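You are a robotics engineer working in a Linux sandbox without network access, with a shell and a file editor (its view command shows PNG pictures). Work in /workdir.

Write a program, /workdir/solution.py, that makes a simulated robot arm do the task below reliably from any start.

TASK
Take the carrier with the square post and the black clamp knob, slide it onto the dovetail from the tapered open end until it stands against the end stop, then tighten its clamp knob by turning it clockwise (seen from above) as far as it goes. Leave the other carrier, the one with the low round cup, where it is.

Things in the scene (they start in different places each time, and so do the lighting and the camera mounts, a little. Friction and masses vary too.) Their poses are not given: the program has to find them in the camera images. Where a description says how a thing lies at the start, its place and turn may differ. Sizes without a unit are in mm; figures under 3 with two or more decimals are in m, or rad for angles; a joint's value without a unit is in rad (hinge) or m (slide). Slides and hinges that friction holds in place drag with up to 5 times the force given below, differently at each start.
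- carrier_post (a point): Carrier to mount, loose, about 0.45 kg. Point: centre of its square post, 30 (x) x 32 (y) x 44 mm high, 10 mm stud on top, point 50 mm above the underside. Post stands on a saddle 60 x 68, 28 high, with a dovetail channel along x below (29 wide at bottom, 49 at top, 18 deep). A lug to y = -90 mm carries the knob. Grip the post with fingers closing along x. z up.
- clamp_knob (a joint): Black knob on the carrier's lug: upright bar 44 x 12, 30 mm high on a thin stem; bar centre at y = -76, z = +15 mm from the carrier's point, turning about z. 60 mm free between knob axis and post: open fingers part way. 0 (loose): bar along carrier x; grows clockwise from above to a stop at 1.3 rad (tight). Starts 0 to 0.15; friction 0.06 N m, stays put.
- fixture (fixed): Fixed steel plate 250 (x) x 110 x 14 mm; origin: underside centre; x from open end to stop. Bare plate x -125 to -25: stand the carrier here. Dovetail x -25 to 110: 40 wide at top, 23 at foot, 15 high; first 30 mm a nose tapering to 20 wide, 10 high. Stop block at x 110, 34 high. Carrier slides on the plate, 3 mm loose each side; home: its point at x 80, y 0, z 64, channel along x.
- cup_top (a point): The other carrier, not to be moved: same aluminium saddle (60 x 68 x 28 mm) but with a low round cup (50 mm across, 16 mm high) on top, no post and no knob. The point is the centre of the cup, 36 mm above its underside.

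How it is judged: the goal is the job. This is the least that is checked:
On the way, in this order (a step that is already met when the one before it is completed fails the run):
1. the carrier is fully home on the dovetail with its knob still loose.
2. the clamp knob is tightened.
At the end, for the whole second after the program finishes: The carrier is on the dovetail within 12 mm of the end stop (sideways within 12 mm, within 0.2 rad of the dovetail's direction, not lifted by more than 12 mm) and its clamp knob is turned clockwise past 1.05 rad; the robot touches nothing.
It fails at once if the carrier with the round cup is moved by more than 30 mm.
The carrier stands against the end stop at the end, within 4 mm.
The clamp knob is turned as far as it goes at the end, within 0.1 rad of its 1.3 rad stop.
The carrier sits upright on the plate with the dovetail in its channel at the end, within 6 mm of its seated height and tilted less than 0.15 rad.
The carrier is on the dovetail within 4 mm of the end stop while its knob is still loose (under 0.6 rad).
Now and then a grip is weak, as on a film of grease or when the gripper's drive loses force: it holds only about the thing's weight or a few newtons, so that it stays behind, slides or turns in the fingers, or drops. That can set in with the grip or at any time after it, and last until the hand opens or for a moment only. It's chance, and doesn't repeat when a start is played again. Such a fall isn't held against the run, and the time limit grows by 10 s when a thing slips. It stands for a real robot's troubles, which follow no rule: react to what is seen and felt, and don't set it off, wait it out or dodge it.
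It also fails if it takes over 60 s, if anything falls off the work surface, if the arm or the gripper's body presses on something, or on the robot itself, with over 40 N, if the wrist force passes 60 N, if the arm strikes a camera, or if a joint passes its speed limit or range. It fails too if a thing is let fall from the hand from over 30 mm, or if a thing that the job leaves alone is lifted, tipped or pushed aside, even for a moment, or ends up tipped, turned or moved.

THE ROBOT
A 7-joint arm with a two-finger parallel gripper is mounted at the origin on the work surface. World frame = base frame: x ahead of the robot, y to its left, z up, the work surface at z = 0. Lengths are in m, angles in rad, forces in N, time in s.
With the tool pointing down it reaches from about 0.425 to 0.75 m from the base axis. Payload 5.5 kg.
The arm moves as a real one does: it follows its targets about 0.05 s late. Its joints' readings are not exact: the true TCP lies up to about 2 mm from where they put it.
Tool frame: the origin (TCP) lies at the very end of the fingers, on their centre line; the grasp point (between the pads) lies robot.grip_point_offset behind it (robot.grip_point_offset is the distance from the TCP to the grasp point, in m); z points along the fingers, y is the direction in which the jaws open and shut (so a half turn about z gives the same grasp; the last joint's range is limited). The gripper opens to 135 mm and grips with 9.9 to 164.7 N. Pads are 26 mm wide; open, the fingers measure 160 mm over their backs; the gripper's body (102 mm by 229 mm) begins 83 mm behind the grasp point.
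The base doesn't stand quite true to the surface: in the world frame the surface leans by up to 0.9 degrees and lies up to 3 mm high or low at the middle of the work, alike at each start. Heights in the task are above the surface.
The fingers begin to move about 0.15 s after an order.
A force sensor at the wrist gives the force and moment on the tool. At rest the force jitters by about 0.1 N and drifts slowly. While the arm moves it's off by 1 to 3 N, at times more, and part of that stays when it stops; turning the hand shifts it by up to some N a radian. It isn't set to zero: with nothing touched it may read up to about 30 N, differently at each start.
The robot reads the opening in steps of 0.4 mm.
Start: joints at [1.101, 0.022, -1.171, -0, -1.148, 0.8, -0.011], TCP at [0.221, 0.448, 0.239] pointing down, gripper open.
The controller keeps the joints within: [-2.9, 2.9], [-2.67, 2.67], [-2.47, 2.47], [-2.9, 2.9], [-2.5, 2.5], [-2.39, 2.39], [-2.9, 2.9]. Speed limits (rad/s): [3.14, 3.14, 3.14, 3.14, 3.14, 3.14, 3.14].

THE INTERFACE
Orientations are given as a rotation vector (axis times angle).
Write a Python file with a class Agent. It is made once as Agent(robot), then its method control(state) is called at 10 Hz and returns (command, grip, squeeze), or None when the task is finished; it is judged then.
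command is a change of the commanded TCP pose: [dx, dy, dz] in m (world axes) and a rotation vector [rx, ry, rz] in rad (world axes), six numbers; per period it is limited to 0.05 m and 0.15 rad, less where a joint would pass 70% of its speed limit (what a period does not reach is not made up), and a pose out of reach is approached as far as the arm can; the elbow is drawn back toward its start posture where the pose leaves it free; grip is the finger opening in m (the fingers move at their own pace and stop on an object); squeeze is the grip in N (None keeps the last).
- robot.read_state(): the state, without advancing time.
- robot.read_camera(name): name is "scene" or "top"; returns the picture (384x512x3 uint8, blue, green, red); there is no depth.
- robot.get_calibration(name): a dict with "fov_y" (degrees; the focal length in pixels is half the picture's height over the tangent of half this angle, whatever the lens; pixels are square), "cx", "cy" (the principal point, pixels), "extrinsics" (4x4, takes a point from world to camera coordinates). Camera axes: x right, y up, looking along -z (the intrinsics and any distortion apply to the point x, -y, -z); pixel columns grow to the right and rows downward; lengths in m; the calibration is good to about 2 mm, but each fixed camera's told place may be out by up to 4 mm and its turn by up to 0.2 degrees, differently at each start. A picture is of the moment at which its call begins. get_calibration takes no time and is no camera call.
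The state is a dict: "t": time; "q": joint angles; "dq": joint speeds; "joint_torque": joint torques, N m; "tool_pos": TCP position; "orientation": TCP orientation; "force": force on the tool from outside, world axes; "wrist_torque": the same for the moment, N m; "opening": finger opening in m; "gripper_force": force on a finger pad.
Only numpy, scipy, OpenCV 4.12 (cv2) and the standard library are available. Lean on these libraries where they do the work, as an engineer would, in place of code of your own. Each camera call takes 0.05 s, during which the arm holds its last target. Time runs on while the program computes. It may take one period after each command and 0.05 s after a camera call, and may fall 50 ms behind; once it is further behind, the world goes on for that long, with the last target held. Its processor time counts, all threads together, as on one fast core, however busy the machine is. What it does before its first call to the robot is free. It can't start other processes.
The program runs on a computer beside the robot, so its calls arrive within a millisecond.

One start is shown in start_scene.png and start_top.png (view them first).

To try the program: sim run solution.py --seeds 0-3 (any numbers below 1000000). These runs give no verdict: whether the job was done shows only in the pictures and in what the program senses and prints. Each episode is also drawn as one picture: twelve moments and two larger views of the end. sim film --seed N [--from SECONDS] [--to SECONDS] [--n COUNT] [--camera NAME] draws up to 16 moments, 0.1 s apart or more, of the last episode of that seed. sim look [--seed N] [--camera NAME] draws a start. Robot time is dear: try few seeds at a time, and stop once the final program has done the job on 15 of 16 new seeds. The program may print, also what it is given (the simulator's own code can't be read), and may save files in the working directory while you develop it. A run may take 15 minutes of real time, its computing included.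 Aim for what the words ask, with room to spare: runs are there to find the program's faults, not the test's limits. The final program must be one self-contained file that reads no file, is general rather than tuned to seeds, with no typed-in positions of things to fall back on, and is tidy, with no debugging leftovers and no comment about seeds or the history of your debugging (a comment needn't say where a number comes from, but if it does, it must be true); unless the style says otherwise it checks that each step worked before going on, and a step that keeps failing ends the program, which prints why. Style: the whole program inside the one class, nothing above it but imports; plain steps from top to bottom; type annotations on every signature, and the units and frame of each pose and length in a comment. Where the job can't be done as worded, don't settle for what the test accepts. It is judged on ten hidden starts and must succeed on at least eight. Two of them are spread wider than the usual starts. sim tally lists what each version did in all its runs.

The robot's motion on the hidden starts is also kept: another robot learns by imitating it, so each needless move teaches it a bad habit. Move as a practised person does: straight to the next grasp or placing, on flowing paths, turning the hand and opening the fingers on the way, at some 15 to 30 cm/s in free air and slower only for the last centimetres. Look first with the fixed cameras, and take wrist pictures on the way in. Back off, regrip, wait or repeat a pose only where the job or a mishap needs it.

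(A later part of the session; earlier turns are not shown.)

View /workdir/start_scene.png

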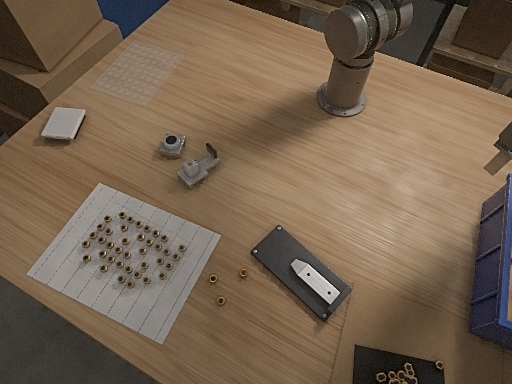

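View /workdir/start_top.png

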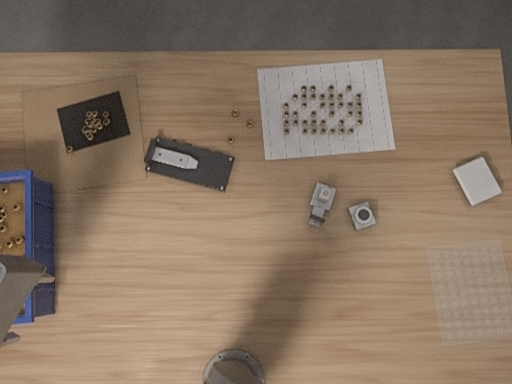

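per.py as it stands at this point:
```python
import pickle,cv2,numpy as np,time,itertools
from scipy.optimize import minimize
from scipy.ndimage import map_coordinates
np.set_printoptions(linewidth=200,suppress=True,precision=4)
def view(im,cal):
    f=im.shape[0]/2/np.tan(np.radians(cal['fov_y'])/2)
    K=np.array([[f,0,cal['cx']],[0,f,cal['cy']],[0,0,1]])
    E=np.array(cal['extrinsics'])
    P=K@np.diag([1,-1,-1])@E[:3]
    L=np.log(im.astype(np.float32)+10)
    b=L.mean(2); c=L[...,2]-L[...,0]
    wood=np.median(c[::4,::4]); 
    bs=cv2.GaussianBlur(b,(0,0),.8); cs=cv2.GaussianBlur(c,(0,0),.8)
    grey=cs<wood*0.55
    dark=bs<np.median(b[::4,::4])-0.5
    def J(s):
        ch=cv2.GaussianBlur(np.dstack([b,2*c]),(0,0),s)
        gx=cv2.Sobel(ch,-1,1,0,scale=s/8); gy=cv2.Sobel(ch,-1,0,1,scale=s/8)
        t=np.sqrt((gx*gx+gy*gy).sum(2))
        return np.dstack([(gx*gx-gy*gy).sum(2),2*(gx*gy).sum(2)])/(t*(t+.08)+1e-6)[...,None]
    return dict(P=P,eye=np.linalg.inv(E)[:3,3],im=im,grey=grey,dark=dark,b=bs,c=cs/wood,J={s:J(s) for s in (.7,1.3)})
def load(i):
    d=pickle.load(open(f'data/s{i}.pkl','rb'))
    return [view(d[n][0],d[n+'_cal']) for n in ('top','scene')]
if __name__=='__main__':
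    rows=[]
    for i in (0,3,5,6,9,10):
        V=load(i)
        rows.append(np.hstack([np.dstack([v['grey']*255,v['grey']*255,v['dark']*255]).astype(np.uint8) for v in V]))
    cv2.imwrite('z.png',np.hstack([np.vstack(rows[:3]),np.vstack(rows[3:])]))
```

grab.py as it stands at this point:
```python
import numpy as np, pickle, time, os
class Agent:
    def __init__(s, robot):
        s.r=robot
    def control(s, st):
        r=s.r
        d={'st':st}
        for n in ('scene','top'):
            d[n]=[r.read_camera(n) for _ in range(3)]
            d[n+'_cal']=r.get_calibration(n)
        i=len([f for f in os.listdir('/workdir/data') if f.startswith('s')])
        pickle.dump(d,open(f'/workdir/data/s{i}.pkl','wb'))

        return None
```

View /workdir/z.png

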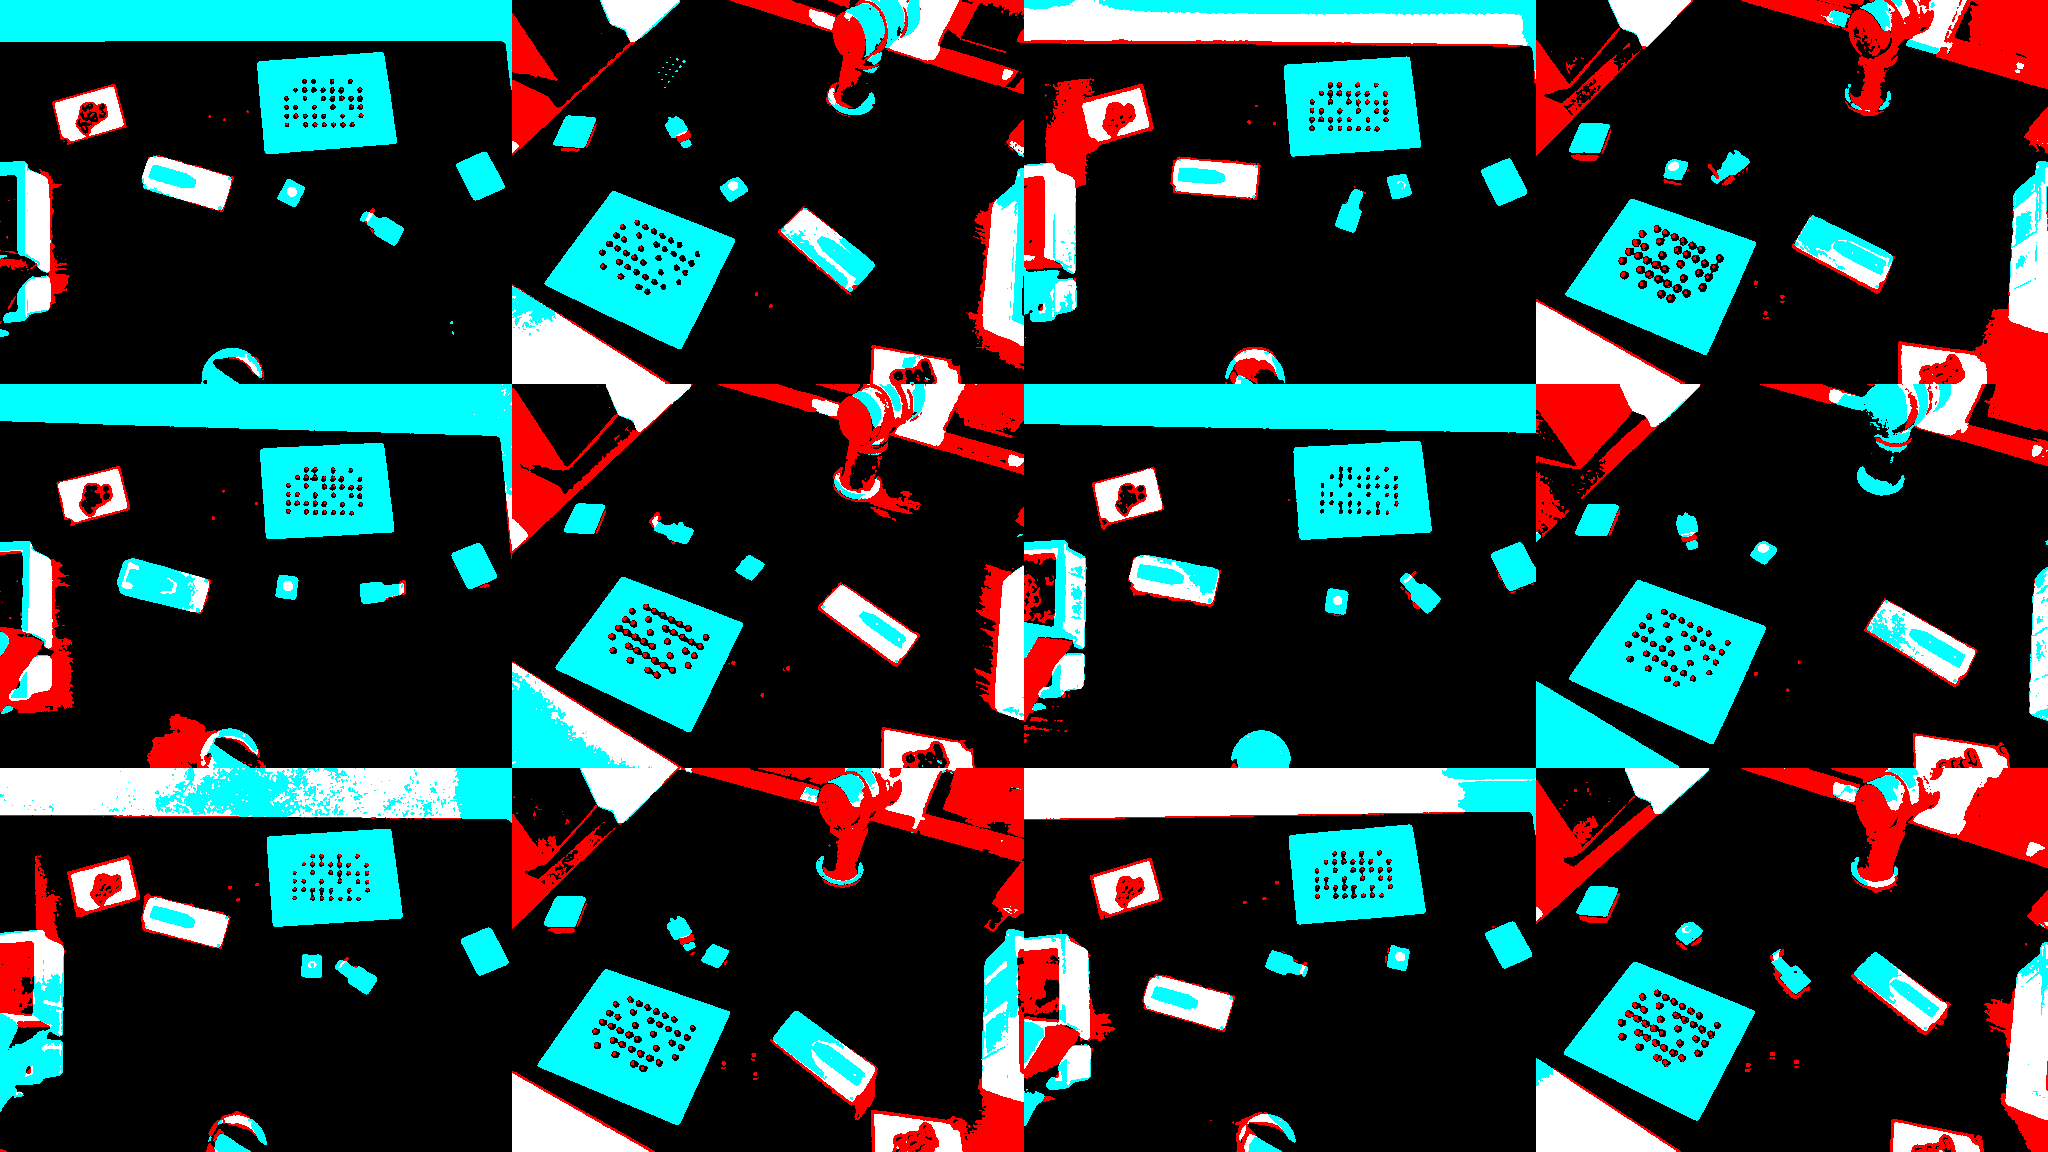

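```bash
cd /workdir; cat > per2.py <<'E'
from per import *
from scipy.spatial.transform import Rotation as R
def model(boxes,outlines=(),step=.006):
    boxes=np.array(boxes,float).reshape(-1,3,2)/1000
    segs=[];top=[]
    for b in boxes:
        c=np.array(list(itertools.product(*b)))
        for i,j in itertools.combinations(range(8),2):
            if (c[i]!=c[j]).sum()==1: segs.append((c[i],c[j])); top.append(min(c[i,2],c[j,2])==b[2,1])
    for o in outlines:
        o=np.array(o)/1000
        for a,b in zip(o,o[1:]): segs.append((a,b)); top.append(True)
    P=[];T=[];U=[]
    for (a,b),u in zip(segs,top):
        L=np.linalg.norm(b-a); n=max(1,round(L/step))
        P+=list(a+(b-a)*((np.arange(n)+.5)/n)[:,None]); T+=[(b-a)/L]*n; U+=[u]*n
    return dict(boxes=boxes,P=np.array(P),T=np.array(T),top=np.array(U))
def carrier(lw=20,lz=20,l0=4): return model([(-30,30,-34,34,0,28),(-15,15,-16,16,28,72),(-lw,lw,-90,-34,l0,lz),(-22,22,-82,-70,50,80)])
def fixture(sw=40,sz=48,sx=125): return model([(-125,125,-55,55,0,14),(110,sx,-sw,sw,14,sz)],[[(110,20,29),(5,20,29),(-25,10,24),(-25,-10,24),(5,-20,29),(110,-20,29)]],.008)
a=np.linspace(0,2*np.pi,17)
def cup(): return model([(-30,30,-34,34,0,28)],[np.c_[r*np.cos(a),r*np.sin(a),44+0*a] for r in (25,18)])
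def proj(v,poses,P,off=1):
    c,s=np.cos(poses[:,3]),np.sin(poses[:,3]); M=v['P']
    A=np.stack([np.outer(c,M[:,0])+np.outer(s,M[:,1]),np.outer(c,M[:,1])-np.outer(s,M[:,0]),np.tile(M[:,2],(len(c),1)),off*(poses[:,:3]@M[:,:3].T+M[:,3])],-1)
    return (A.transpose(1,0,2).reshape(-1,4).astype('f')@np.c_[P,np.ones(len(P))].T.astype('f')).reshape(3,len(c),-1)
def score(v,poses,P,T,s):
    h=proj(v,poses,P); d=proj(v,poses,T,0)
    u,w=h[0]/h[2],h[1]/h[2]
    tx,ty=d[0]-u*d[2],d[1]-w*d[2]
    J=cv2.remap(v['J'][s],u,w,cv2.INTER_LINEAR if s>1 else cv2.INTER_CUBIC)
    return ((J[...,0]*(ty*ty-tx*tx)-J[...,1]*2*tx*ty)/(tx*tx+ty*ty+1e-9)).mean(1)
def visible(v,m,pose):
    eye=R.from_euler('z',-pose[3]).apply(v['eye']-pose[:3])
    lo=(m['boxes'][:,:,0]+2e-4-m['P'][:,None])/(eye-m['P'])[:,None]; hi=(m['boxes'][:,:,1]-2e-4-m['P'][:,None])/(eye-m['P'])[:,None]
    t0=np.minimum(lo,hi).max(2); t1=np.maximum(lo,hi).min(2)
    return ~((t0<t1)&(t1>0)).any(1)
G=np.array([(x,y,0,a) for x in(-1,0,1) for y in (-1,0,1) for a in (-1,0,1)],float)
def refine(V,m,pose,steps,s,arm):
    vis=[visible(v,m,pose) for v in V]
    for st in steps:
        c=pose+G*[st,st,0,st/arm]
        sc=sum(score(v,c,m['P'][k],m['T'][k],s) for v,k in zip(V,vis))/len(V)
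        pose=c[sc.argmax()]
    return pose,sc.max()
def find(V,m,probes,arm,z=0):
    xy=np.mgrid[.25:.85:.007,-.55:.5:.007].reshape(2,-1).T
    poses=np.c_[xy,np.full(len(xy),z),np.zeros(len(xy))]
    def keep(poses,pr):
        for v in V:
            h=proj(v,poses,np.array(pr)/1000); u=(h[0]/h[2]).round().astype(int).clip(0,511); w=(h[1]/h[2]).round().astype(int).clip(0,383)
            poses=poses[(v['grey']|v['dark'])[w,u].all(1)]
        return poses
    poses=keep(poses,probes[:1])
    poses=(poses[:,None]+np.outer(np.arange(48)*np.pi/24,[0,0,0,1])).reshape(-1,4)
    poses=keep(poses,probes[1:]); n0=len(poses)
    P,T=m['P'][m['top']],m['T'][m['top']]
    for k,n in ((7,4000),(1,200)):
        sc=np.concatenate([sum(score(v,p,P[::k],T[::k],1.3) for v in V) for p in np.array_split(poses,len(poses)//5000+1)])
        poses=poses[np.argsort(-sc)[:n]]
    out=[]
    while len(poses) and len(out)<6:
        out.append(refine(V,m,poses[0],[.003,.003,.002,.001],1.3,arm))
        d=poses-poses[0]; poses=poses[(np.hypot(d[:,0],d[:,1])>.015)|(np.cos(d[:,3])<.95)]
    out.sort(key=lambda o:-o[1])
    return out,n0
FINE=[.002,.002,.001,.001,.0005,.0005,.00025,.00025]
def draw(v,m,pose,h=32,z=6):
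    p=proj(v,pose[None],m['P'][visible(v,m,pose)])[:,0]; p=(p[:2]/p[2]).T; c=((p.min(0)+p.max(0))/2).round().astype(int)
    im=cv2.resize(cv2.getRectSubPix(v['im'],(2*h+1,2*h+1),tuple(map(float,c))),None,fx=z,fy=z,interpolation=cv2.INTER_CUBIC)
    for q in p: cv2.circle(im,tuple(((q-c+h+.5)*z-.5).round().astype(int).tolist()),1,(0,255,0),-1)
    return im
SP=dict(car=(carrier(),[(0,0,28),(0,25,28),(20,-20,28),(-20,-20,28),(0,-50,20)],.05),fix=(fixture(),[(0,0,14),(105,35,14),(-105,35,14),(105,-35,14),(-105,-35,14)],.1),cup=(cup(),[(0,0,28),(20,20,28),(-20,-20,28),(20,-20,28),(-20,20,28)],.04))
if __name__=='__main__':
    res={};ims=[]
    for i in range(20):
        V=load(i)
        for n,(m,pr,arm) in SP.items():
            t=time.process_time(); out,n0=find(V,m,pr,arm)
            f=[refine([v],m,out[0][0],FINE,.7,arm) for v in V]; res[i,n]=[x[0] for x in f]
            oth=[o[1] for o in out if np.hypot(*(o[0]-out[0][0])[:2])>.02 or np.cos(o[0][3]-out[0][0][3])<.9]
            print(i,n,n0,f[0][0],np.round([out[0][1],max(oth+[0]),f[0][1],f[1][1]],2),((f[1][0]-f[0][0])*1000).round(1),round(time.process_time()-t,2))
            if i in(0,3,7,10) and n!='cup': ims+=[draw(v,m,x[0],*((32,6) if n=='car' else (64,3))) [:387,:387] for v,x in zip(V,f)]
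    pickle.dump(res,open('data/res.pkl','wb'))
    cv2.imwrite('z.png',np.vstack([np.hstack(ims[k:k+4]) for k in range(0,16,4)]))
E
OMP_NUM_THREADS=1 OPENBLAS_NUM_THREADS=1 python3 per2.py
```

View /workdir/z.png

```text
0 car 36492 [ 0.4018 -0.442   0.      2.563 ] [0.28 0.17 0.31 0.31] [-7.8 -0.5  0.   0. ] 0.14
0 fix 9216 [0.5498 0.136  0.     1.2765] [0.53 0.43 0.56 0.61] [-9.  -1.3  0.   5. ] 0.1
0 cup 38116 [ 0.5142 -0.1668  0.      1.0659] [0.44 0.44 0.5  0.44] [ -7.8  -0.8   0.  -12.5] 0.12
1 car 34791 [ 0.4522 -0.463   0.      2.8907] [0.25 0.16 0.28 0.29] [ 9.5 -3.5  0.  35. ] 0.11
1 fix 9152 [0.4452 0.1775 0.     1.8376] [0.59 0.49 0.55 0.65] [ 4.5 -5.3  0.  10. ] 0.1
1 cup 36544 [ 0.5042 -0.1888  0.      1.8826] [0.46 0.46 0.47 0.48] [ 7.  -2.5  0.   0. ] 0.1
2 car 21601 [ 0.3858 -0.1743  0.      5.9664] [0.34 0.14 0.37 0.32] [ 3.  -0.3  0.  10. ] 0.09
2 fix 5140 [0.6142 0.0552 0.     1.4399] [0.62 0.49 0.59 0.64] [1.2 0.3 0.  2.5] 0.08
2 cup 22880 [ 0.491  -0.3498  0.      1.6083] [0.46 0.46 0.45 0.49] [  5.   -1.    0.  -12.5] 0.09
3 car 28143 [ 0.4778 -0.4043  0.      0.1209] [0.31 0.16 0.33 0.33] [-1.8  6.8  0.  10. ] 0.11
3 fix 6090 [0.4887 0.2047 0.     1.324 ] [0.61 0.49 0.58 0.68] [-6.   2.   0.   7.5] 0.1
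3 cup 29500 [ 0.4897 -0.1545  0.      4.594 ] [0.48 0.48 0.46 0.52] [-3.2  4.5  0.  12.5] 0.1
4 car 33540 [ 0.4885 -0.3545  0.      2.6739] [0.25 0.17 0.25 0.29] [ 4.   4.5  0.  45. ] 0.12
4 fix 9430 [0.4005 0.181  0.     1.6183] [0.63 0.5  0.6  0.67] [-0.8  1.5  0.   5. ] 0.13
4 cup 34816 [ 0.4835 -0.1813  0.      1.6145] [0.48 0.48 0.48 0.45] [  2.8   5.3   0.  -12.5] 0.12
5 car 35255 [ 0.4615 -0.357   0.      2.518 ] [0.27 0.15 0.34 0.27] [ 4.   3.3  0.  25. ] 0.11
5 fix 8484 [0.6382 0.1687 0.     1.3165] [0.59 0.45 0.55 0.61] [0.  2.8 0.  7.5] 0.1
5 cup 36924 [ 0.5048 -0.2093  0.      1.552 ] [0.47 0.47 0.51 0.49] [ 2.8  2.8  0.  18.8] 0.12
6 car 30053 [ 0.4463 -0.2645  0.      1.2331] [0.29 0.13 0.33 0.28] [  6.7   6.    0.  -45. ] 0.12
6 fix 7068 [0.563  0.1225 0.     1.4974] [0.57 0.46 0.55 0.59] [3.8 2.  0.  2.5] 0.09
6 cup 31548 [ 0.5425 -0.4118  0.      1.8138] [0.44 0.44 0.46 0.46] [ 7.2  4.8  0.  12.5] 0.1
7 car 31286 [ 0.5175 -0.098   0.      5.0651] [0.31 0.22 0.29 0.38] [-4.7  2.5  0.   5. ] 0.12
7 fix 7986 [0.6515 0.2012 0.     1.7342] [0.56 0.48 0.58 0.62] [-8.  3.  0. -0.] 0.11
7 cup 33104 [ 0.4835 -0.3575  0.      1.5083] [0.47 0.47 0.49 0.49] [-3.   5.2  0.   0. ] 0.11
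8 car 28305 [ 0.6053 -0.0858  0.      5.7387] [0.36 0.19 0.33 0.41] [ 2.8  1.5  0.  10. ] 0.11
8 fix 7466 [0.4562 0.1258 0.     1.7392] [0.61 0.49 0.59 0.62] [3.5 0.  0.  2.5] 0.09
8 cup 29688 [ 0.4427 -0.3708  0.      1.2902] [0.42 0.42 0.46 0.44] [  5.5   2.5   0.  -31.2] 0.1
9 car 32768 [ 0.4605 -0.4588  0.      2.3562] [0.28 0.17 0.26 0.32] [-1.3  5.   0.  10. ] 0.1
9 fix 9878 [0.5005 0.2685 0.     1.4074] [0.6  0.46 0.56 0.64] [-1.2  2.5  0.   0. ] 0.09
9 cup 34472 [ 0.4442 -0.204   0.      4.6002] [0.48 0.48 0.51 0.43] [1.5 5.  0.  6.2] 0.1
10 car 30873 [ 0.51   -0.0385  0.      5.9305] [0.33 0.18 0.31 0.42] [ 1.8 -1.3  0.   5. ] 0.11
10 fix 7336 [0.394  0.2262 0.     1.2865] [0.61 0.46 0.59 0.66] [ 1.3 -2.   0.   7.5] 0.1
10 cup 32720 [ 0.518  -0.3913  0.      1.3277] [0.46 0.46 0.45 0.47] [  4.8   2.    0.  -37.5] 0.11
11 car 30956 [ 0.5535 -0.4195  0.      2.7948] [0.3  0.16 0.3  0.32] [-3.   2.8  0.  15. ] 0.12
11 fix 8470 [0.647  0.1772 0.     1.4299] [0.58 0.45 0.51 0.64] [-5.  -2.   0.   2.5] 0.09
11 cup 32504 [ 0.5062 -0.2025  0.      4.7624] [0.48 0.48 0.45 0.52] [-3.   0.3  0.  18.8] 0.1
12 car 23323 [ 0.4322 -0.2075  0.      0.1859] [0.31 0.15 0.34 0.27] [  4.8   5.5   0.  -15. ] 0.1
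12 fix 5976 [0.621 0.052 0.    1.354] [0.57 0.45 0.51 0.57] [2.5 5.  0.  5. ] 0.09
12 cup 24608 [ 0.533  -0.1648  0.      4.9245] [0.47 0.47 0.47 0.47] [  3.8   5.    0.  -31.2] 0.09
13 car 23887 [ 0.5028 -0.3103  0.      4.0529] [0.3  0.21 0.31 0.36] [ 5.8  0.   0.  15. ] 0.1
13 fix 5408 [0.5823 0.2672 0.     1.3749] [0.62 0.47 0.54 0.67] [ 1.5 -1.7  0.   5. ] 0.09
13 cup 25248 [ 0.5008 -0.1925  0.      1.4524] [0.46 0.46 0.49 0.41] [ 4.7  0.8  0.  18.7] 0.1
14 car 25436 [ 0.5238 -0.0918  0.      0.5486] [0.32 0.19 0.33 0.31] [ 1.2  0.3  0.  -5. ] 0.1
14 fix 6518 [0.6135 0.1557 0.     1.314 ] [0.57 0.45 0.49 0.61] [ -0.5  -2.    0.  -15. ] 0.08
14 cup 27132 [ 0.518  -0.307   0.      4.9242] [0.46 0.46 0.48 0.44] [ 2.8  3.7  0.  31.3] 0.09
15 car 21423 [ 0.42   -0.21    0.      0.6845] [0.28 0.2  0.35 0.41] [  7.5   9.3   0.  -20. ] 0.1
15 fix 4168 [0.5182 0.0972 0.     1.4749] [0.59 0.48 0.59 0.68] [ 3.8  7.5  0.  10. ] 0.09
15 cup 22404 [ 0.5403 -0.1963  0.      1.8513] [0.44 0.44 0.53 0.55] [ 5.5  9.5  0.  50. ] 0.09
16 car 23461 [ 0.506  -0.219   0.      4.1788] [0.3  0.14 0.32 0.29] [  5.8  -1.    0.  -15. ] 0.09
16 fix 6014 [0.5358 0.1007 0.     1.7851] [0.58 0.45 0.53 0.59] [ 2.2 -0.5  0.  10. ] 0.09
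16 cup 24908 [ 0.53   -0.3653  0.      4.5065] [0.44 0.44 0.49 0.39] [ 5.8  5.7  0.  43.7] 0.09
17 car 24544 [ 0.399  -0.2712  0.      1.2131] [0.27 0.18 0.32 0.29] [ 10.   -1.3   0.  -60. ] 0.09
17 fix 5868 [0.5388 0.0887 0.     1.4874] [0.54 0.46 0.53 0.65] [ 7.8 -4.   0.  12.5] 0.08
17 cup 26664 [ 0.5385 -0.3902  0.      1.4899] [0.44 0.44 0.44 0.5 ] [12.  -3.   0.  12.5] 0.08
18 car 23954 [ 0.5747 -0.3005  0.      2.2762] [0.31 0.17 0.38 0.28] [ 3.5  2.5  0.  15. ] 0.09
18 fix 6204 [0.5607 0.0345 0.     1.3165] [0.58 0.45 0.55 0.57] [2.5 1.5 0.  5. ] 0.09
18 cup 25436 [ 0.484  -0.3695  0.      1.9635] [0.44 0.44 0.49 0.42] [  5.2   5.    0.  -25. ] 0.08
19 car 30316 [ 0.5825 -0.2208  0.      3.3034] [0.31 0.17 0.3  0.37] [-2.7 -1.3  0.  75. ] 0.09
19 fix 7164 [0.5042 0.167  0.     1.3065] [0.59 0.47 0.53 0.67] [-4.7 -1.   0.   5. ] 0.09
19 cup 32168 [ 0.4775 -0.3188  0.      1.5333] [0.5  0.5  0.53 0.52] [-3.2 -0.7  0.  50. ] 0.09
```

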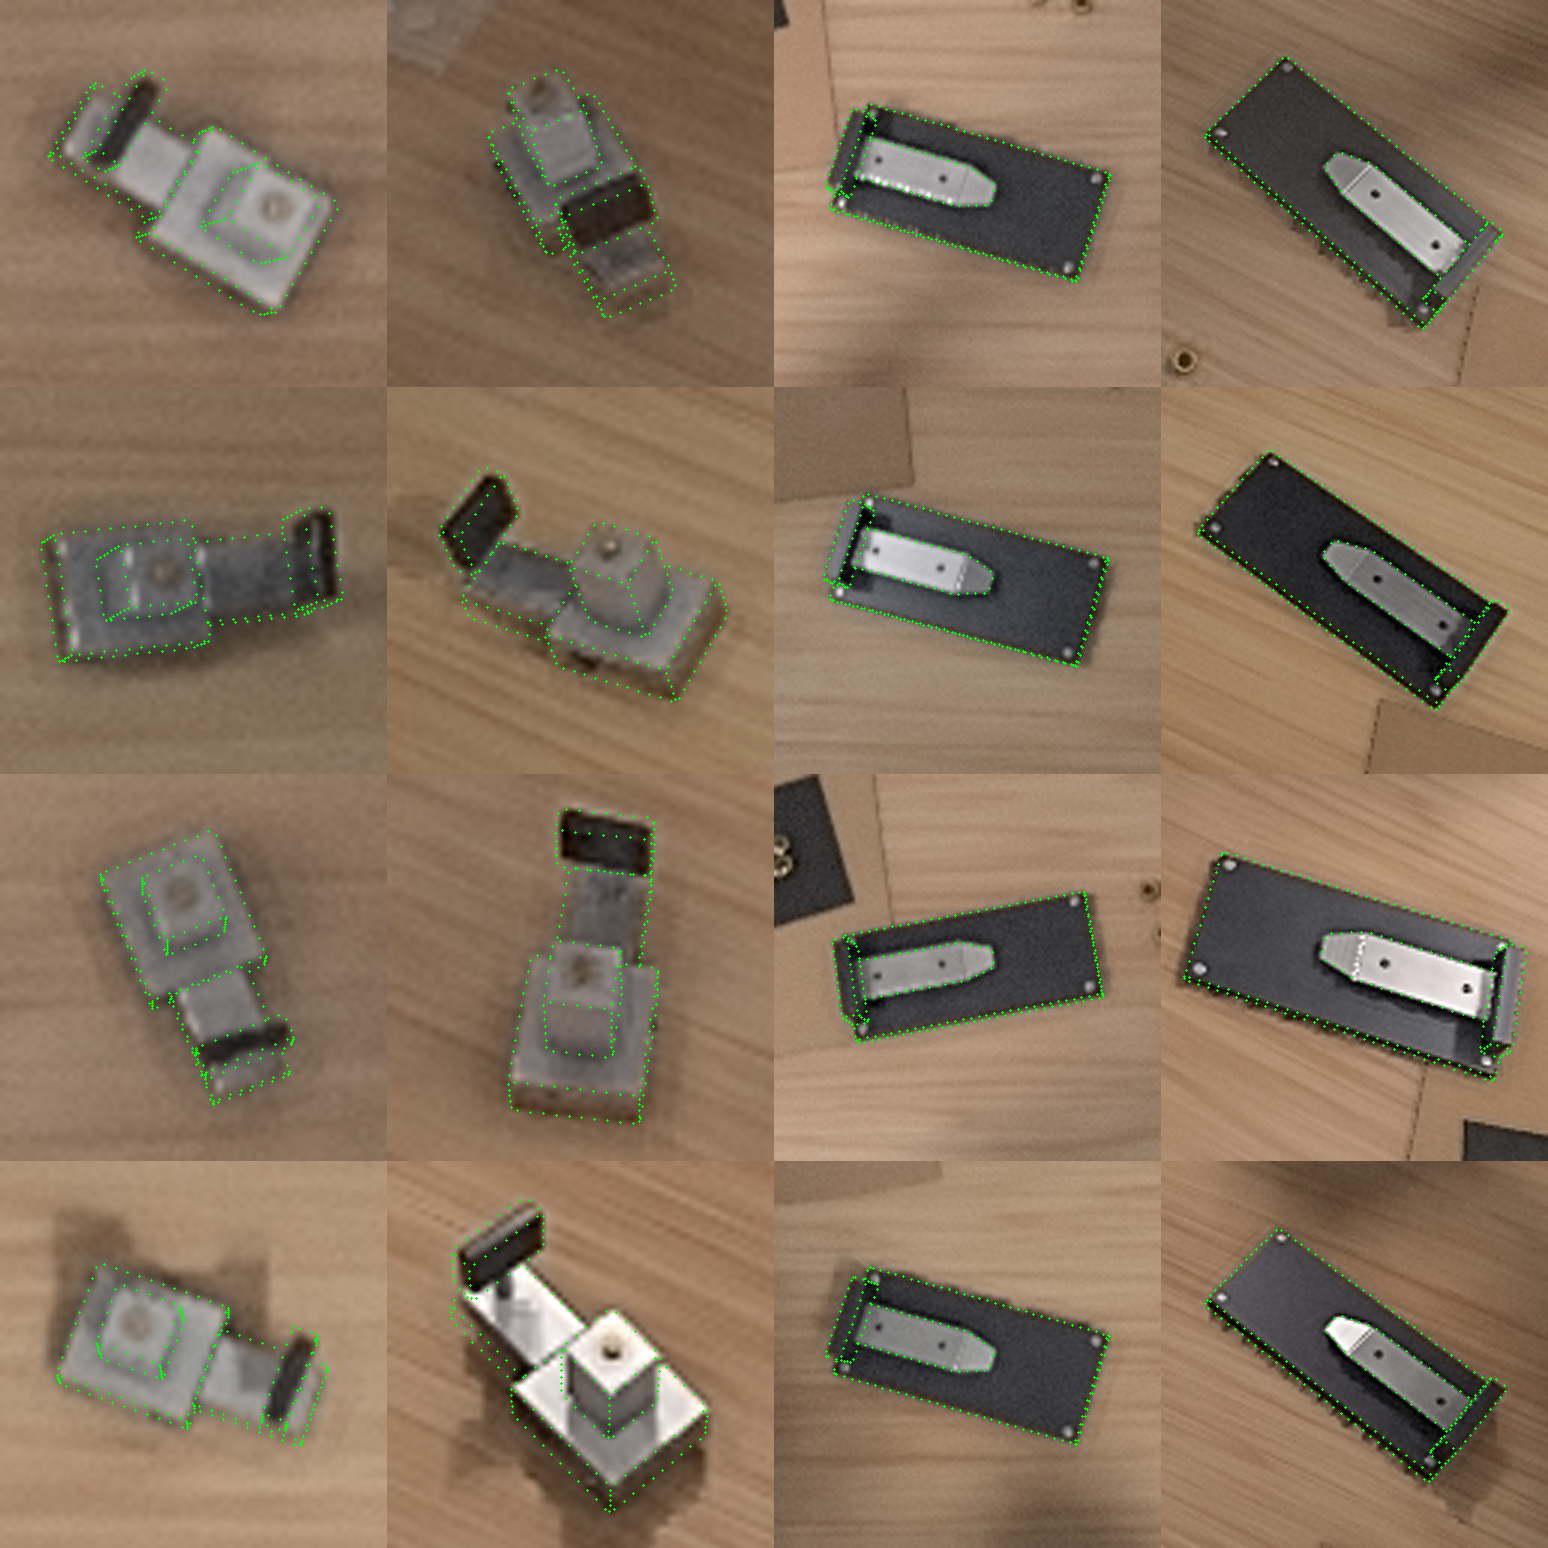

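```bash
cd /workdir; cat > fit.py <<'E'
from per2 import *
res=pickle.load(open('data/res.pkl','rb')); VV=[load(i) for i in range(20)]
def ev(m,n,arm):
    r=[[refine([v],m,res[i,n][k],FINE[2:],.7,arm) for k,v in enumerate(VV[i])] for i in range(20)]
    return np.mean([[x[1] for x in y] for y in r]).round(4), np.std([y[0][0][3]-y[1][0][3] for y in r]).round(4)
for lw in (16,17,18,19,20): print('lw',lw,ev(carrier(lw,20,4),'car',.05))
for lz in (18,20,22,24,26,28): print('lz',lz,ev(carrier(18,lz,4),'car',.05))
for l0 in (0,2,4,6,8,10,14): print('l0',l0,ev(carrier(18,22,l0),'car',.05))
for sw in (36,38,40,42,45): print('sw',sw,ev(fixture(sw),'fix',.1))
for sz in (34,44,48,52): print('sz',sz,ev(fixture(40,sz),'fix',.1))
for sx in (122,124,126): print('sx',sx,ev(fixture(40,48,sx),'fix',.1))
E
python3 fit.py
```

```text
lw 16 (np.float32(0.3338), np.float64(0.0351))
lw 17 (np.float32(0.3332), np.float64(0.0357))
lw 18 (np.float32(0.3304), np.float64(0.0345))
lw 19 (np.float32(0.3264), np.float64(0.031))
lw 20 (np.float32(0.3212), np.float64(0.0285))
lz 18 (np.float32(0.3317), np.float64(0.0342))
lz 20 (np.float32(0.3304), np.float64(0.0345))
lz 22 (np.float32(0.3304), np.float64(0.031))
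lz 24 (np.float32(0.3305), np.float64(0.0299))
lz 26 (np.float32(0.3269), np.float64(0.0289))
lz 28 (np.float32(0.3235), np.float64(0.0285))
l0 0 (np.float32(0.3273), np.float64(0.0309))
l0 2 (np.float32(0.3301), np.float64(0.0301))
l0 4 (np.float32(0.3304), np.float64(0.031))
l0 6 (np.float32(0.3307), np.float64(0.0352))
l0 8 (np.float32(0.3351), np.float64(0.0341))
l0 10 (np.float32(0.337), np.float64(0.0316))
l0 14 (np.float32(0.3433), np.float64(0.0264))
sw 36 (np.float32(0.5977), np.float64(0.006))
sw 38 (np.float32(0.598), np.float64(0.0057))
sw 40 (np.float32(0.5928), np.float64(0.0056))
sw 42 (np.float32(0.5801), np.float64(0.0063))
sw 45 (np.float32(0.5639), np.float64(0.0073))
sz 34 (np.float32(0.5896), np.float64(0.0043))
sz 44 (np.float32(0.5919), np.float64(0.0057))
sz 48 (np.float32(0.5928), np.float64(0.0056))
sz 52 (np.float32(0.5846), np.float64(0.0054))
sx 122 (np.float32(0.5937), np.float64(0.0057))
sx 124 (np.float32(0.5927), np.float64(0.0055))
sx 126 (np.float32(0.5911), np.float64(0.006))
```

```bash
cd /workdir; cat > solution.py <<'E'
import itertools
from typing import Any, Callable, Generator, Optional, Sequence

import cv2
import numpy as np
from scipy.spatial.transform import Rotation


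class Agent:
    """Slides the post carrier home on the dovetail and tightens its knob.

    A pose is [x, y, z, yaw] in m and rad, in the world frame unless stated otherwise.
    A part's pose is that of its underside centre and its x axis. The hand always points
    down; its pose is that of the TCP and of the line along which the jaws close.
    """

    Steps = Generator[tuple, None, Any]

    # Carrier frame, m.
    POST_WIDTH = 0.030
    POST_GRIP_Z = 0.044
    KNOB_Y = -0.076
    KNOB_WIDTH = 0.012
    KNOB_GRIP_Z = 0.055
    CLEAR_Z = 0.098
    KNOB_START, KNOB_STOP = 0.075, 1.3

    PLATE_Z = 0.014
    STAND_X = -0.072
    NOSE_X = -0.055
    HOME_X = 0.080

    FAST, NEAR = 0.28, 0.12
    TURN_RATE = 1.35
    WRIST_RANGE = 2.82
    PERIOD = 0.1

    def __init__(self, robot: Any) -> None:
        cv2.setNumThreads(1)
        self.robot = robot
        rim = np.linspace(0, 2 * np.pi, 17)
        saddle = (-30, 30, -34, 34, 0, 28)
        self.carrier_model = self.make_model(
            "post carrier",
            boxes=[saddle, (-15, 15, -16, 16, 28, 72), (-17, 17, -90, -34, 12, 22), (-22, 22, -82, -70, 50, 80)],
            lines=[],
            metal=[(0, 0, 28), (0, 25, 28), (20, -20, 28), (-20, -20, 28), (0, -50, 22)],
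            least_score=0.2)
        self.fixture_model = self.make_model(
            "fixture",
            boxes=[(-125, 125, -55, 55, 0, 14), (110, 123, -38, 38, 14, 48)],
            lines=[[(110, 20, 29), (5, 20, 29), (-25, 10, 24), (-25, -10, 24), (5, -20, 29), (110, -20, 29)]],
            metal=[(0, 0, 14), (105, 35, 14), (-105, 35, 14), (105, -35, 14), (-105, -35, 14)],
            least_score=0.35)
        self.cup_model = self.make_model(
            "cup carrier",
            boxes=[saddle],
            lines=[[(r * np.cos(a), r * np.sin(a), 44) for a in rim] for r in (25, 18)],
            metal=[(0, 0, 28), (20, 20, 28), (-20, -20, 28), (20, -20, 28), (-20, 20, 28)],
            least_score=0.25)
        self.state: dict = {}
        self.target = np.zeros(4)
        self.opening, self.squeeze = 0.06, 40.0
        self.zero = np.zeros(4)
        self.job = self.do_job()

    def control(self, state: dict) -> Optional[tuple]:
        self.state = state
        return next(self.job, None)

    def do_job(self) -> Steps:
        jaws = Rotation.from_rotvec(self.state["orientation"]).apply([0, 1, 0])
        self.target = np.r_[self.state["tool_pos"], np.arctan2(jaws[1], jaws[0])]
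        views = self.look()
        self.fixture = self.find(views, self.fixture_model, [0.0])
        self.cup = self.find(views, self.cup_model, [0.0])
        carrier = self.find(views, self.carrier_model, [0.0])
        print(self.fixture, self.cup, carrier)
        F = self.fixture
        # experiment
        stand = self.to_world(F, [self.STAND_X, 0, self.PLATE_Z + self.POST_GRIP_Z, 0])
        grasp = carrier + [0, 0, self.POST_GRIP_Z, 0]
        best = min(((abs(a - b) + .3 * abs(a - self.target[3]), a, b) for a in self.yaws(grasp, np.pi) for b in self.yaws(stand + [0, 0, 0, a - carrier[3]], 2 * np.pi)))
        grasp[3], stand[3] = best[1:]
        above = grasp + [0, 0, self.CLEAR_Z - self.POST_GRIP_Z + .01, 0]
        self.tag = 'app'
        yield from self.move([(p, self.FAST) for p in self.swing(above)] + [(grasp, self.NEAR)])
        self.tag = 'close'
        self.opening = 0.02
        for _ in range(7):
            yield self.command(self.target)
        self.tag = 'carry'
        up = np.array([0, 0, .06, 0])
        yield from self.move([(grasp + up, self.NEAR), (stand + up - [0, 0, .014, 0], .22), (stand + [0, 0, .008, 0], self.NEAR)])
        for _ in range(3):
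            yield self.command(self.target)
        self.tare()
        self.tag = 'down'
        while self.wrench()[2] < 12:
            yield self.command(self.target - [0, 0, .0007, 0])
        for _ in range(3):
            yield self.command(self.target)
        self.tag = 'up'
        while self.wrench()[2] > 5:
            yield self.command(self.target + [0, 0, .0003, 0])
        self.tag = 'slide'
        for _ in range(100):
            f = self.wrench()
            x = self.to_local(F, self.target)[0]
            if f[0] < -20: break
            v = .004 if x < .066 else .0007
            d = np.array([v, 0.00008 * (f[1] - np.clip(f[1], -3, 3)), 0.00004 * (f[2] - np.clip(f[2], 2, 6)), 0])
            yield self.command(self.target + self.to_world(F, d) - F)
        for _ in range(3):
            yield self.command(self.target)
        self.tag = 'rel'
        self.opening = .044
        for _ in range(3):
            yield self.command(self.target)
        home = self.target.copy(); home[3] = F[3]; home[2] -= self.POST_GRIP_Z
        knob = self.to_world(home, [0, self.KNOB_Y, self.KNOB_GRIP_Z, np.pi / 2 - self.KNOB_START])
        knob[3] = min((a for a in self.yaws(knob, np.pi) if self.wrist(np.r_[knob[:3], a - 1.4]) < self.WRIST_RANGE), key=lambda a: abs(a - self.target[3]))
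        z = home[2] + self.CLEAR_Z
        yield from self.move([(np.r_[self.target[:2], z, self.target[3]], .2), (np.r_[knob[:2], z, knob[3]], .2), (knob, self.NEAR)])
        yield self.command(self.target)
        self.tare()
        self.tag = 'kclose'
        self.opening, self.squeeze = 0.0, 20
        for _ in range(8):
            f = self.wrench()
            d = np.array([0, 0.00008 * (f[1] - np.clip(f[1], -3, 3)), 0, 0])
            yield self.command(self.target + self.to_world(F, d) - F)
        self.tag = 'turn'
        self.squeeze = 40
        for _ in range(50):
            f = self.wrench()
            if f[3] > .9: break
            d = np.array([0, 0.00008 * (f[1] - np.clip(f[1], -3, 3)), 0, -.1 if knob[3] - self.target[3] < 1.0 else -.02])
            yield self.command(self.target + self.to_world(F, d) - F)
            if knob[3] - self.target[3] > 1.55: break
        for _ in range(3):
            yield self.command(self.target)
        self.tag = 'end'
        self.opening = .04
        for _ in range(3):
            yield self.command(self.target)
        yield from self.move([(self.target + [0, 0, .07, 0], .2)])
        yield from self.move([(self.target + [-.1, .2, .1, 0], .3)])

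    def command(self, pose: np.ndarray) -> tuple:
        step, self.target = pose - self.target, np.array(pose)
        return np.r_[step[:3], 0, 0, step[3]], self.opening, self.squeeze

    def move(self, legs: list, watch: Optional[Callable[[], None]] = None) -> Steps:
        poses = np.array([self.target] + [pose for pose, _ in legs])
        spans = np.diff(poses, axis=0)
        times = np.maximum(np.linalg.norm(spans[:, :3], axis=1) / [speed for _, speed in legs],
                           np.abs(spans[:, 3]) / self.TURN_RATE)
        times = np.r_[0, np.cumsum(times)]
        ticks = np.arange(-2, np.ceil(times[-1] / self.PERIOD) + 4) * self.PERIOD
        path = [np.convolve(np.interp(ticks, times, axis), [0.2, 0.3, 0.3, 0.2], "valid") for axis in poses.T]
        for pose in np.transpose(path):
            yield self.command(pose)
            if watch:
                watch()

    def swing(self, goal: np.ndarray) -> np.ndarray:
        ends = [(np.hypot(*p[:2]), np.arctan2(p[1], p[0]), p[2], p[3]) for p in (self.target, goal)]
        radius, bearing, z, yaw = np.linspace(*ends, 13)[1:].T
        return np.c_[radius * np.cos(bearing), radius * np.sin(bearing), z, yaw]

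    def wrist(self, pose: np.ndarray) -> float:
        return np.arctan2(pose[1], pose[0]) + np.pi / 2 - pose[3]

    def yaws(self, pose: np.ndarray, period: float) -> list:
        turned = [pose + [0, 0, 0, k * period] for k in range(-4, 5)]
        return [p[3] for p in turned if abs(self.wrist(p)) < self.WRIST_RANGE]

    def tare(self) -> None:
        self.zero = np.r_[self.state["force"], self.state["wrist_torque"][2]]

    def wrench(self) -> np.ndarray:
        load = np.r_[self.state["force"], self.state["wrist_torque"][2]] - self.zero
        return np.r_[Rotation.from_euler("z", -self.fixture[3]).apply(load[:3]), load[3]]

    @staticmethod
    def to_world(frame: np.ndarray, pose: Sequence[float]) -> np.ndarray:
        return frame + np.r_[Rotation.from_euler("z", frame[3]).apply(pose[:3]), pose[3]]

    @staticmethod
    def to_local(frame: np.ndarray, pose: np.ndarray) -> np.ndarray:
        offset = pose - frame
        return np.r_[Rotation.from_euler("z", -frame[3]).apply(offset[:3]), offset[3]]

    # ------------------------------------------------------------------ seeing

    @staticmethod
    def make_model(name: str, boxes: list, lines: list, metal: list, least_score: float) -> dict:
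        """Samples a part's edges. Given in mm in the part's frame; the result is in m.

        boxes are (x0, x1, y0, y1, z0, z1), lines are further outlines seen from above,
        and metal lists points well inside its upper faces, the first on its z axis.
        """
        bounds = np.reshape(boxes, (-1, 3, 2)) / 1000
        edges = [(a, b, True) for line in lines for a, b in itertools.pairwise(np.array(line) / 1000)]
        for box in bounds:
            corners = np.array(list(itertools.product(*box)))
            edges += [(a, b, a[2] == box[2, 1]) for a, b in itertools.combinations(corners, 2) if (a != b).sum() == 1]
        points, tangents, upper = [], [], []
        for a, b, is_upper in edges:
            count = max(1, round(np.linalg.norm(b - a) / 0.006))
            points += [a + (b - a) * (k + 0.5) / count for k in range(count)]
            tangents += [b - a] * count
            upper += [is_upper] * count
        return {"name": name, "bounds": bounds, "metal": np.array(metal) / 1000, "least_score": least_score,
                "points": np.c_[points, np.ones(len(points))], "tangents": np.c_[tangents, np.zeros(len(points))],
                "upper": np.array(upper)}

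    def look(self) -> list:
        """Takes both pictures; each view holds its projection, a not-wood mask and edge maps."""
        views = []
        for name in ("top", "scene"):
            picture = np.log(self.robot.read_camera(name).astype(np.float32) + 10)
            camera = self.robot.get_calibration(name)
            focal = picture.shape[0] / 2 / np.tan(np.radians(camera["fov_y"]) / 2)
            intrinsics = np.array([[focal, 0, camera["cx"]], [0, focal, camera["cy"]], [0, 0, 1]])
            extrinsics = np.array(camera["extrinsics"])
            channels = np.dstack([picture.mean(axis=2), 2 * (picture[..., 2] - picture[..., 0])])
            light, warmth = cv2.split(cv2.GaussianBlur(channels, (0, 0), 0.8))
            views.append({
                "projection": intrinsics @ np.diag([1, -1, -1]) @ extrinsics[:3],  # world, m -> pixels
                "eye": np.r_[np.linalg.inv(extrinsics)[:3, 3], 0],  # world, m
                "metal": (warmth < 0.55 * np.median(warmth[::4, ::4])) | (light < np.median(light[::4, ::4]) - 0.5),
                "coarse": self.edge_map(channels, 1.3),
                "fine": self.edge_map(channels, 0.7)})
        return views

    @staticmethod
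    def edge_map(channels: np.ndarray, blur: float) -> np.ndarray:
        """Cosine and sine of twice the gradient's direction, scaled by its saturated strength."""
        smooth = cv2.GaussianBlur(channels, (0, 0), blur)
        gx, gy = cv2.Sobel(smooth, -1, 1, 0, scale=blur / 8), cv2.Sobel(smooth, -1, 0, 1, scale=blur / 8)
        xx, yy, xy = (np.add(*cv2.split(product)) for product in (gx * gx, gy * gy, gx * gy))
        scale = xx + yy + 0.08 * np.sqrt(xx + yy) + 1e-6
        return cv2.merge([(xx - yy) / scale, 2 * xy / scale])

    @staticmethod
    def project(view: dict, poses: np.ndarray, points: np.ndarray) -> np.ndarray:
        """Homogeneous pixels (3, pose, point) of homogeneous part-frame points (m) at each pose."""
        cos, sin, camera = np.cos(poses[:, 3]), np.sin(poses[:, 3]), view["projection"]
        frames = np.tile(np.eye(4), (len(poses), 1, 1))
        frames[:, 0, 0], frames[:, 0, 1], frames[:, 1, 0], frames[:, 1, 1] = cos, -sin, sin, cos
        frames[:, :3, 3] = poses[:, :3]
        return np.float32(camera @ frames).transpose(1, 0, 2) @ np.float32(points.T)

    def score(self, view: dict, detail: str, model: dict, chosen: np.ndarray, poses: np.ndarray) -> np.ndarray:
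        """How well the chosen edge samples lie along the picture's edges at each pose, -1 to 1."""
        at = self.project(view, poses, model["points"][chosen])
        along = self.project(view, poses, model["tangents"][chosen])
        u, v = at[:2] / at[2]
        du, dv = along[0] - u * along[2], along[1] - v * along[2]
        edge = cv2.remap(view[detail], u, v, cv2.INTER_CUBIC if detail == "fine" else cv2.INTER_LINEAR)
        return np.mean((edge[..., 0] * (dv * dv - du * du) - edge[..., 1] * 2 * du * dv) / (du * du + dv * dv + 1e-9), 1)

    def visible(self, view: dict, model: dict, pose: np.ndarray) -> np.ndarray:
        """Which edge samples are not hidden by the part itself."""
        points = model["points"][:, None, :3, None]
        rays = self.to_local(pose, view["eye"])[:3, None] - points
        crossings = (model["bounds"] + [2e-4, -2e-4] - points) / rays
        enter, leave = crossings.min(axis=3).max(axis=2), crossings.max(axis=3).min(axis=2)
        return ~np.any((enter < leave) & (leave > 0), axis=1)

    def refine(self, views: list, detail: str, model: dict, pose: np.ndarray, strides: Sequence[float]) -> tuple:
        """Pattern search over x, y and yaw with the given strides (m); returns the score and the pose."""
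        seen = [self.visible(view, model, pose) for view in views]
        turn = 1.5 / np.abs(model["bounds"]).max()
        pattern = np.array(list(itertools.product((-1, 0, 1), (-1, 0, 1), (0,), (-turn, 0, turn))))
        for stride in strides:
            poses = pose + stride * pattern
            scores = np.mean([self.score(view, detail, model, s, poses) for view, s in zip(views, seen)], axis=0)
            pose = poses[scores.argmax()]
        return scores.max(), pose

    def on_metal(self, views: list, poses: np.ndarray, points: np.ndarray) -> np.ndarray:
        """The poses at which none of the part-frame points (m) falls on bare wood."""
        for view in views:
            at = self.project(view, poses, np.c_[points, np.ones(len(points))])
            u, v = np.rint(at[:2] / at[2]).astype(int)
            rows, columns = view["metal"].shape
            poses = poses[view["metal"][v.clip(0, rows - 1), u.clip(0, columns - 1)].all(axis=1)]
        return poses

    def find(self, views: list, model: dict, heights: Sequence[float]) -> np.ndarray:
        """Searches the arm's reach for a part standing at one of the heights (m); returns its pose."""
        span = np.arange(-0.85, 0.85, 0.007)
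        poses = np.stack(np.meshgrid(span[span > 0.15], span, heights, [0.0]), axis=-1).reshape(-1, 4)
        poses = poses[np.abs(np.hypot(poses[:, 0], poses[:, 1]) - 0.55) < 0.27]
        poses = self.on_metal(views, poses, model["metal"][:1])
        poses = (poses[:, None] + np.outer(np.arange(48) * np.pi / 24, [0, 0, 0, 1])).reshape(-1, 4)
        poses = self.on_metal(views, poses, model["metal"][1:])
        upper = np.flatnonzero(model["upper"])
        for chosen, keep in ((upper[::7], 4000), (upper, 300)):
            scores = [sum(self.score(view, "coarse", model, chosen, poses[k:k + 5000]) for view in views)
                      for k in range(0, len(poses), 5000)]
            poses = poses[np.argsort(-np.concatenate([[], *scores]))[:keep]]
        fits = []
        while len(poses) and len(fits) < 8:
            fits.append(self.refine(views, "coarse", model, poses[0], [0.003, 0.003, 0.002, 0.001]))
            apart = poses - poses[0]
            poses = poses[(np.linalg.norm(apart[:, :3], axis=1) > 0.012) | (np.cos(apart[:, 3]) < 0.95)]
        score, pose = max(fits, key=lambda fit: fit[0], default=(0.0, None))
        if score < model["least_score"]:
            raise LookupError(f"the {model['name']} is not to be seen standing upright")
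        # The two cameras' calibrations disagree by some mm: fit each alone, then average.
        strides = np.repeat([0.002, 0.001, 0.0005, 0.00025], 2)
        return np.mean([self.refine([view], "fine", model, pose, strides)[1] for view in views], axis=0)
E
cat > mk.sh <<'E'
#!/bin/bash
# builds dev.py = solution + logging
sed 's/^class Agent:/class Base:/' solution.py > dev.py
cat >> dev.py <<'P'

import pickle, os, time
class Agent(Base):
    def __init__(s, robot):
        super().__init__(robot); s.log=[]; s.pics=[]
    def control(s, st):
        prev=s.target.copy()
        c=super().control(st)
        g=s.job; names=[]
        while g is not None and g.gi_frame is not None: names.append(g.gi_code.co_name); g=g.gi_yieldfrom
        s.log.append(dict(st=st,tag=getattr(s,'tag',None) or '/'.join(names[1:]),prev=prev,w=s.wrench(),fix=s.fixture,sq=s.squeeze,op=s.opening))
        if c is None:
            i=len([f for f in os.listdir('/workdir/data') if f.startswith('run')])
            s.pics.append({n:(s.robot.read_camera(n),s.robot.get_calibration(n)) for n in ('top','scene')})
            pickle.dump((s.log,s.pics),open(f'/workdir/data/run{i}.pkl','wb')); print('log',i)
        return c
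P
cat $1 >> dev.py < /dev/null
E
cat > show.py <<'E'
import pickle,sys,numpy as np
from solution import Agent
from scipy.spatial.transform import Rotation as R
log,_=pickle.load(open(f'data/run{sys.argv[1]}.pkl','rb'))
a,b=(float(x) for x in (sys.argv[2:4] or (0,99)))
for l in log:
    st=l['st']
    if not a<=st['t']<=b: continue
    y=R.from_rotvec(st['orientation']).apply([0,1,0]); yaw=np.arctan2(y[1],y[0]); yaw+=2*np.pi*round((l['prev'][3]-yaw)/2/np.pi)
    p=Agent.to_local(l['fix'],l['prev']); m=Agent.to_local(l['fix'],np.r_[st['tool_pos'],yaw]); e=m-p
    T=R.from_euler('z',-l['fix'][3]).apply(st['wrist_torque'])
    print('%4.1f %-14s p %6.1f %6.1f %5.1f %6.3f e %5.1f %5.1f %5.1f %6.3f F %5.1f %5.1f %5.1f Mz %5.2f Mxy %5.2f %5.2f op %5.1f gf %4.1f q7 %5.2f'%(st['t'],l['tag'][-14:],*(p[:3]*1e3),p[3],*(e[:3]*1e3),e[3],*l['w'],*T[:2],st['opening']*1e3,st['gripper_force'],st['q'][6]))
E
python3 -V; bash mk.sh; sim run dev.py --seeds 0; python3 show.py 0
```

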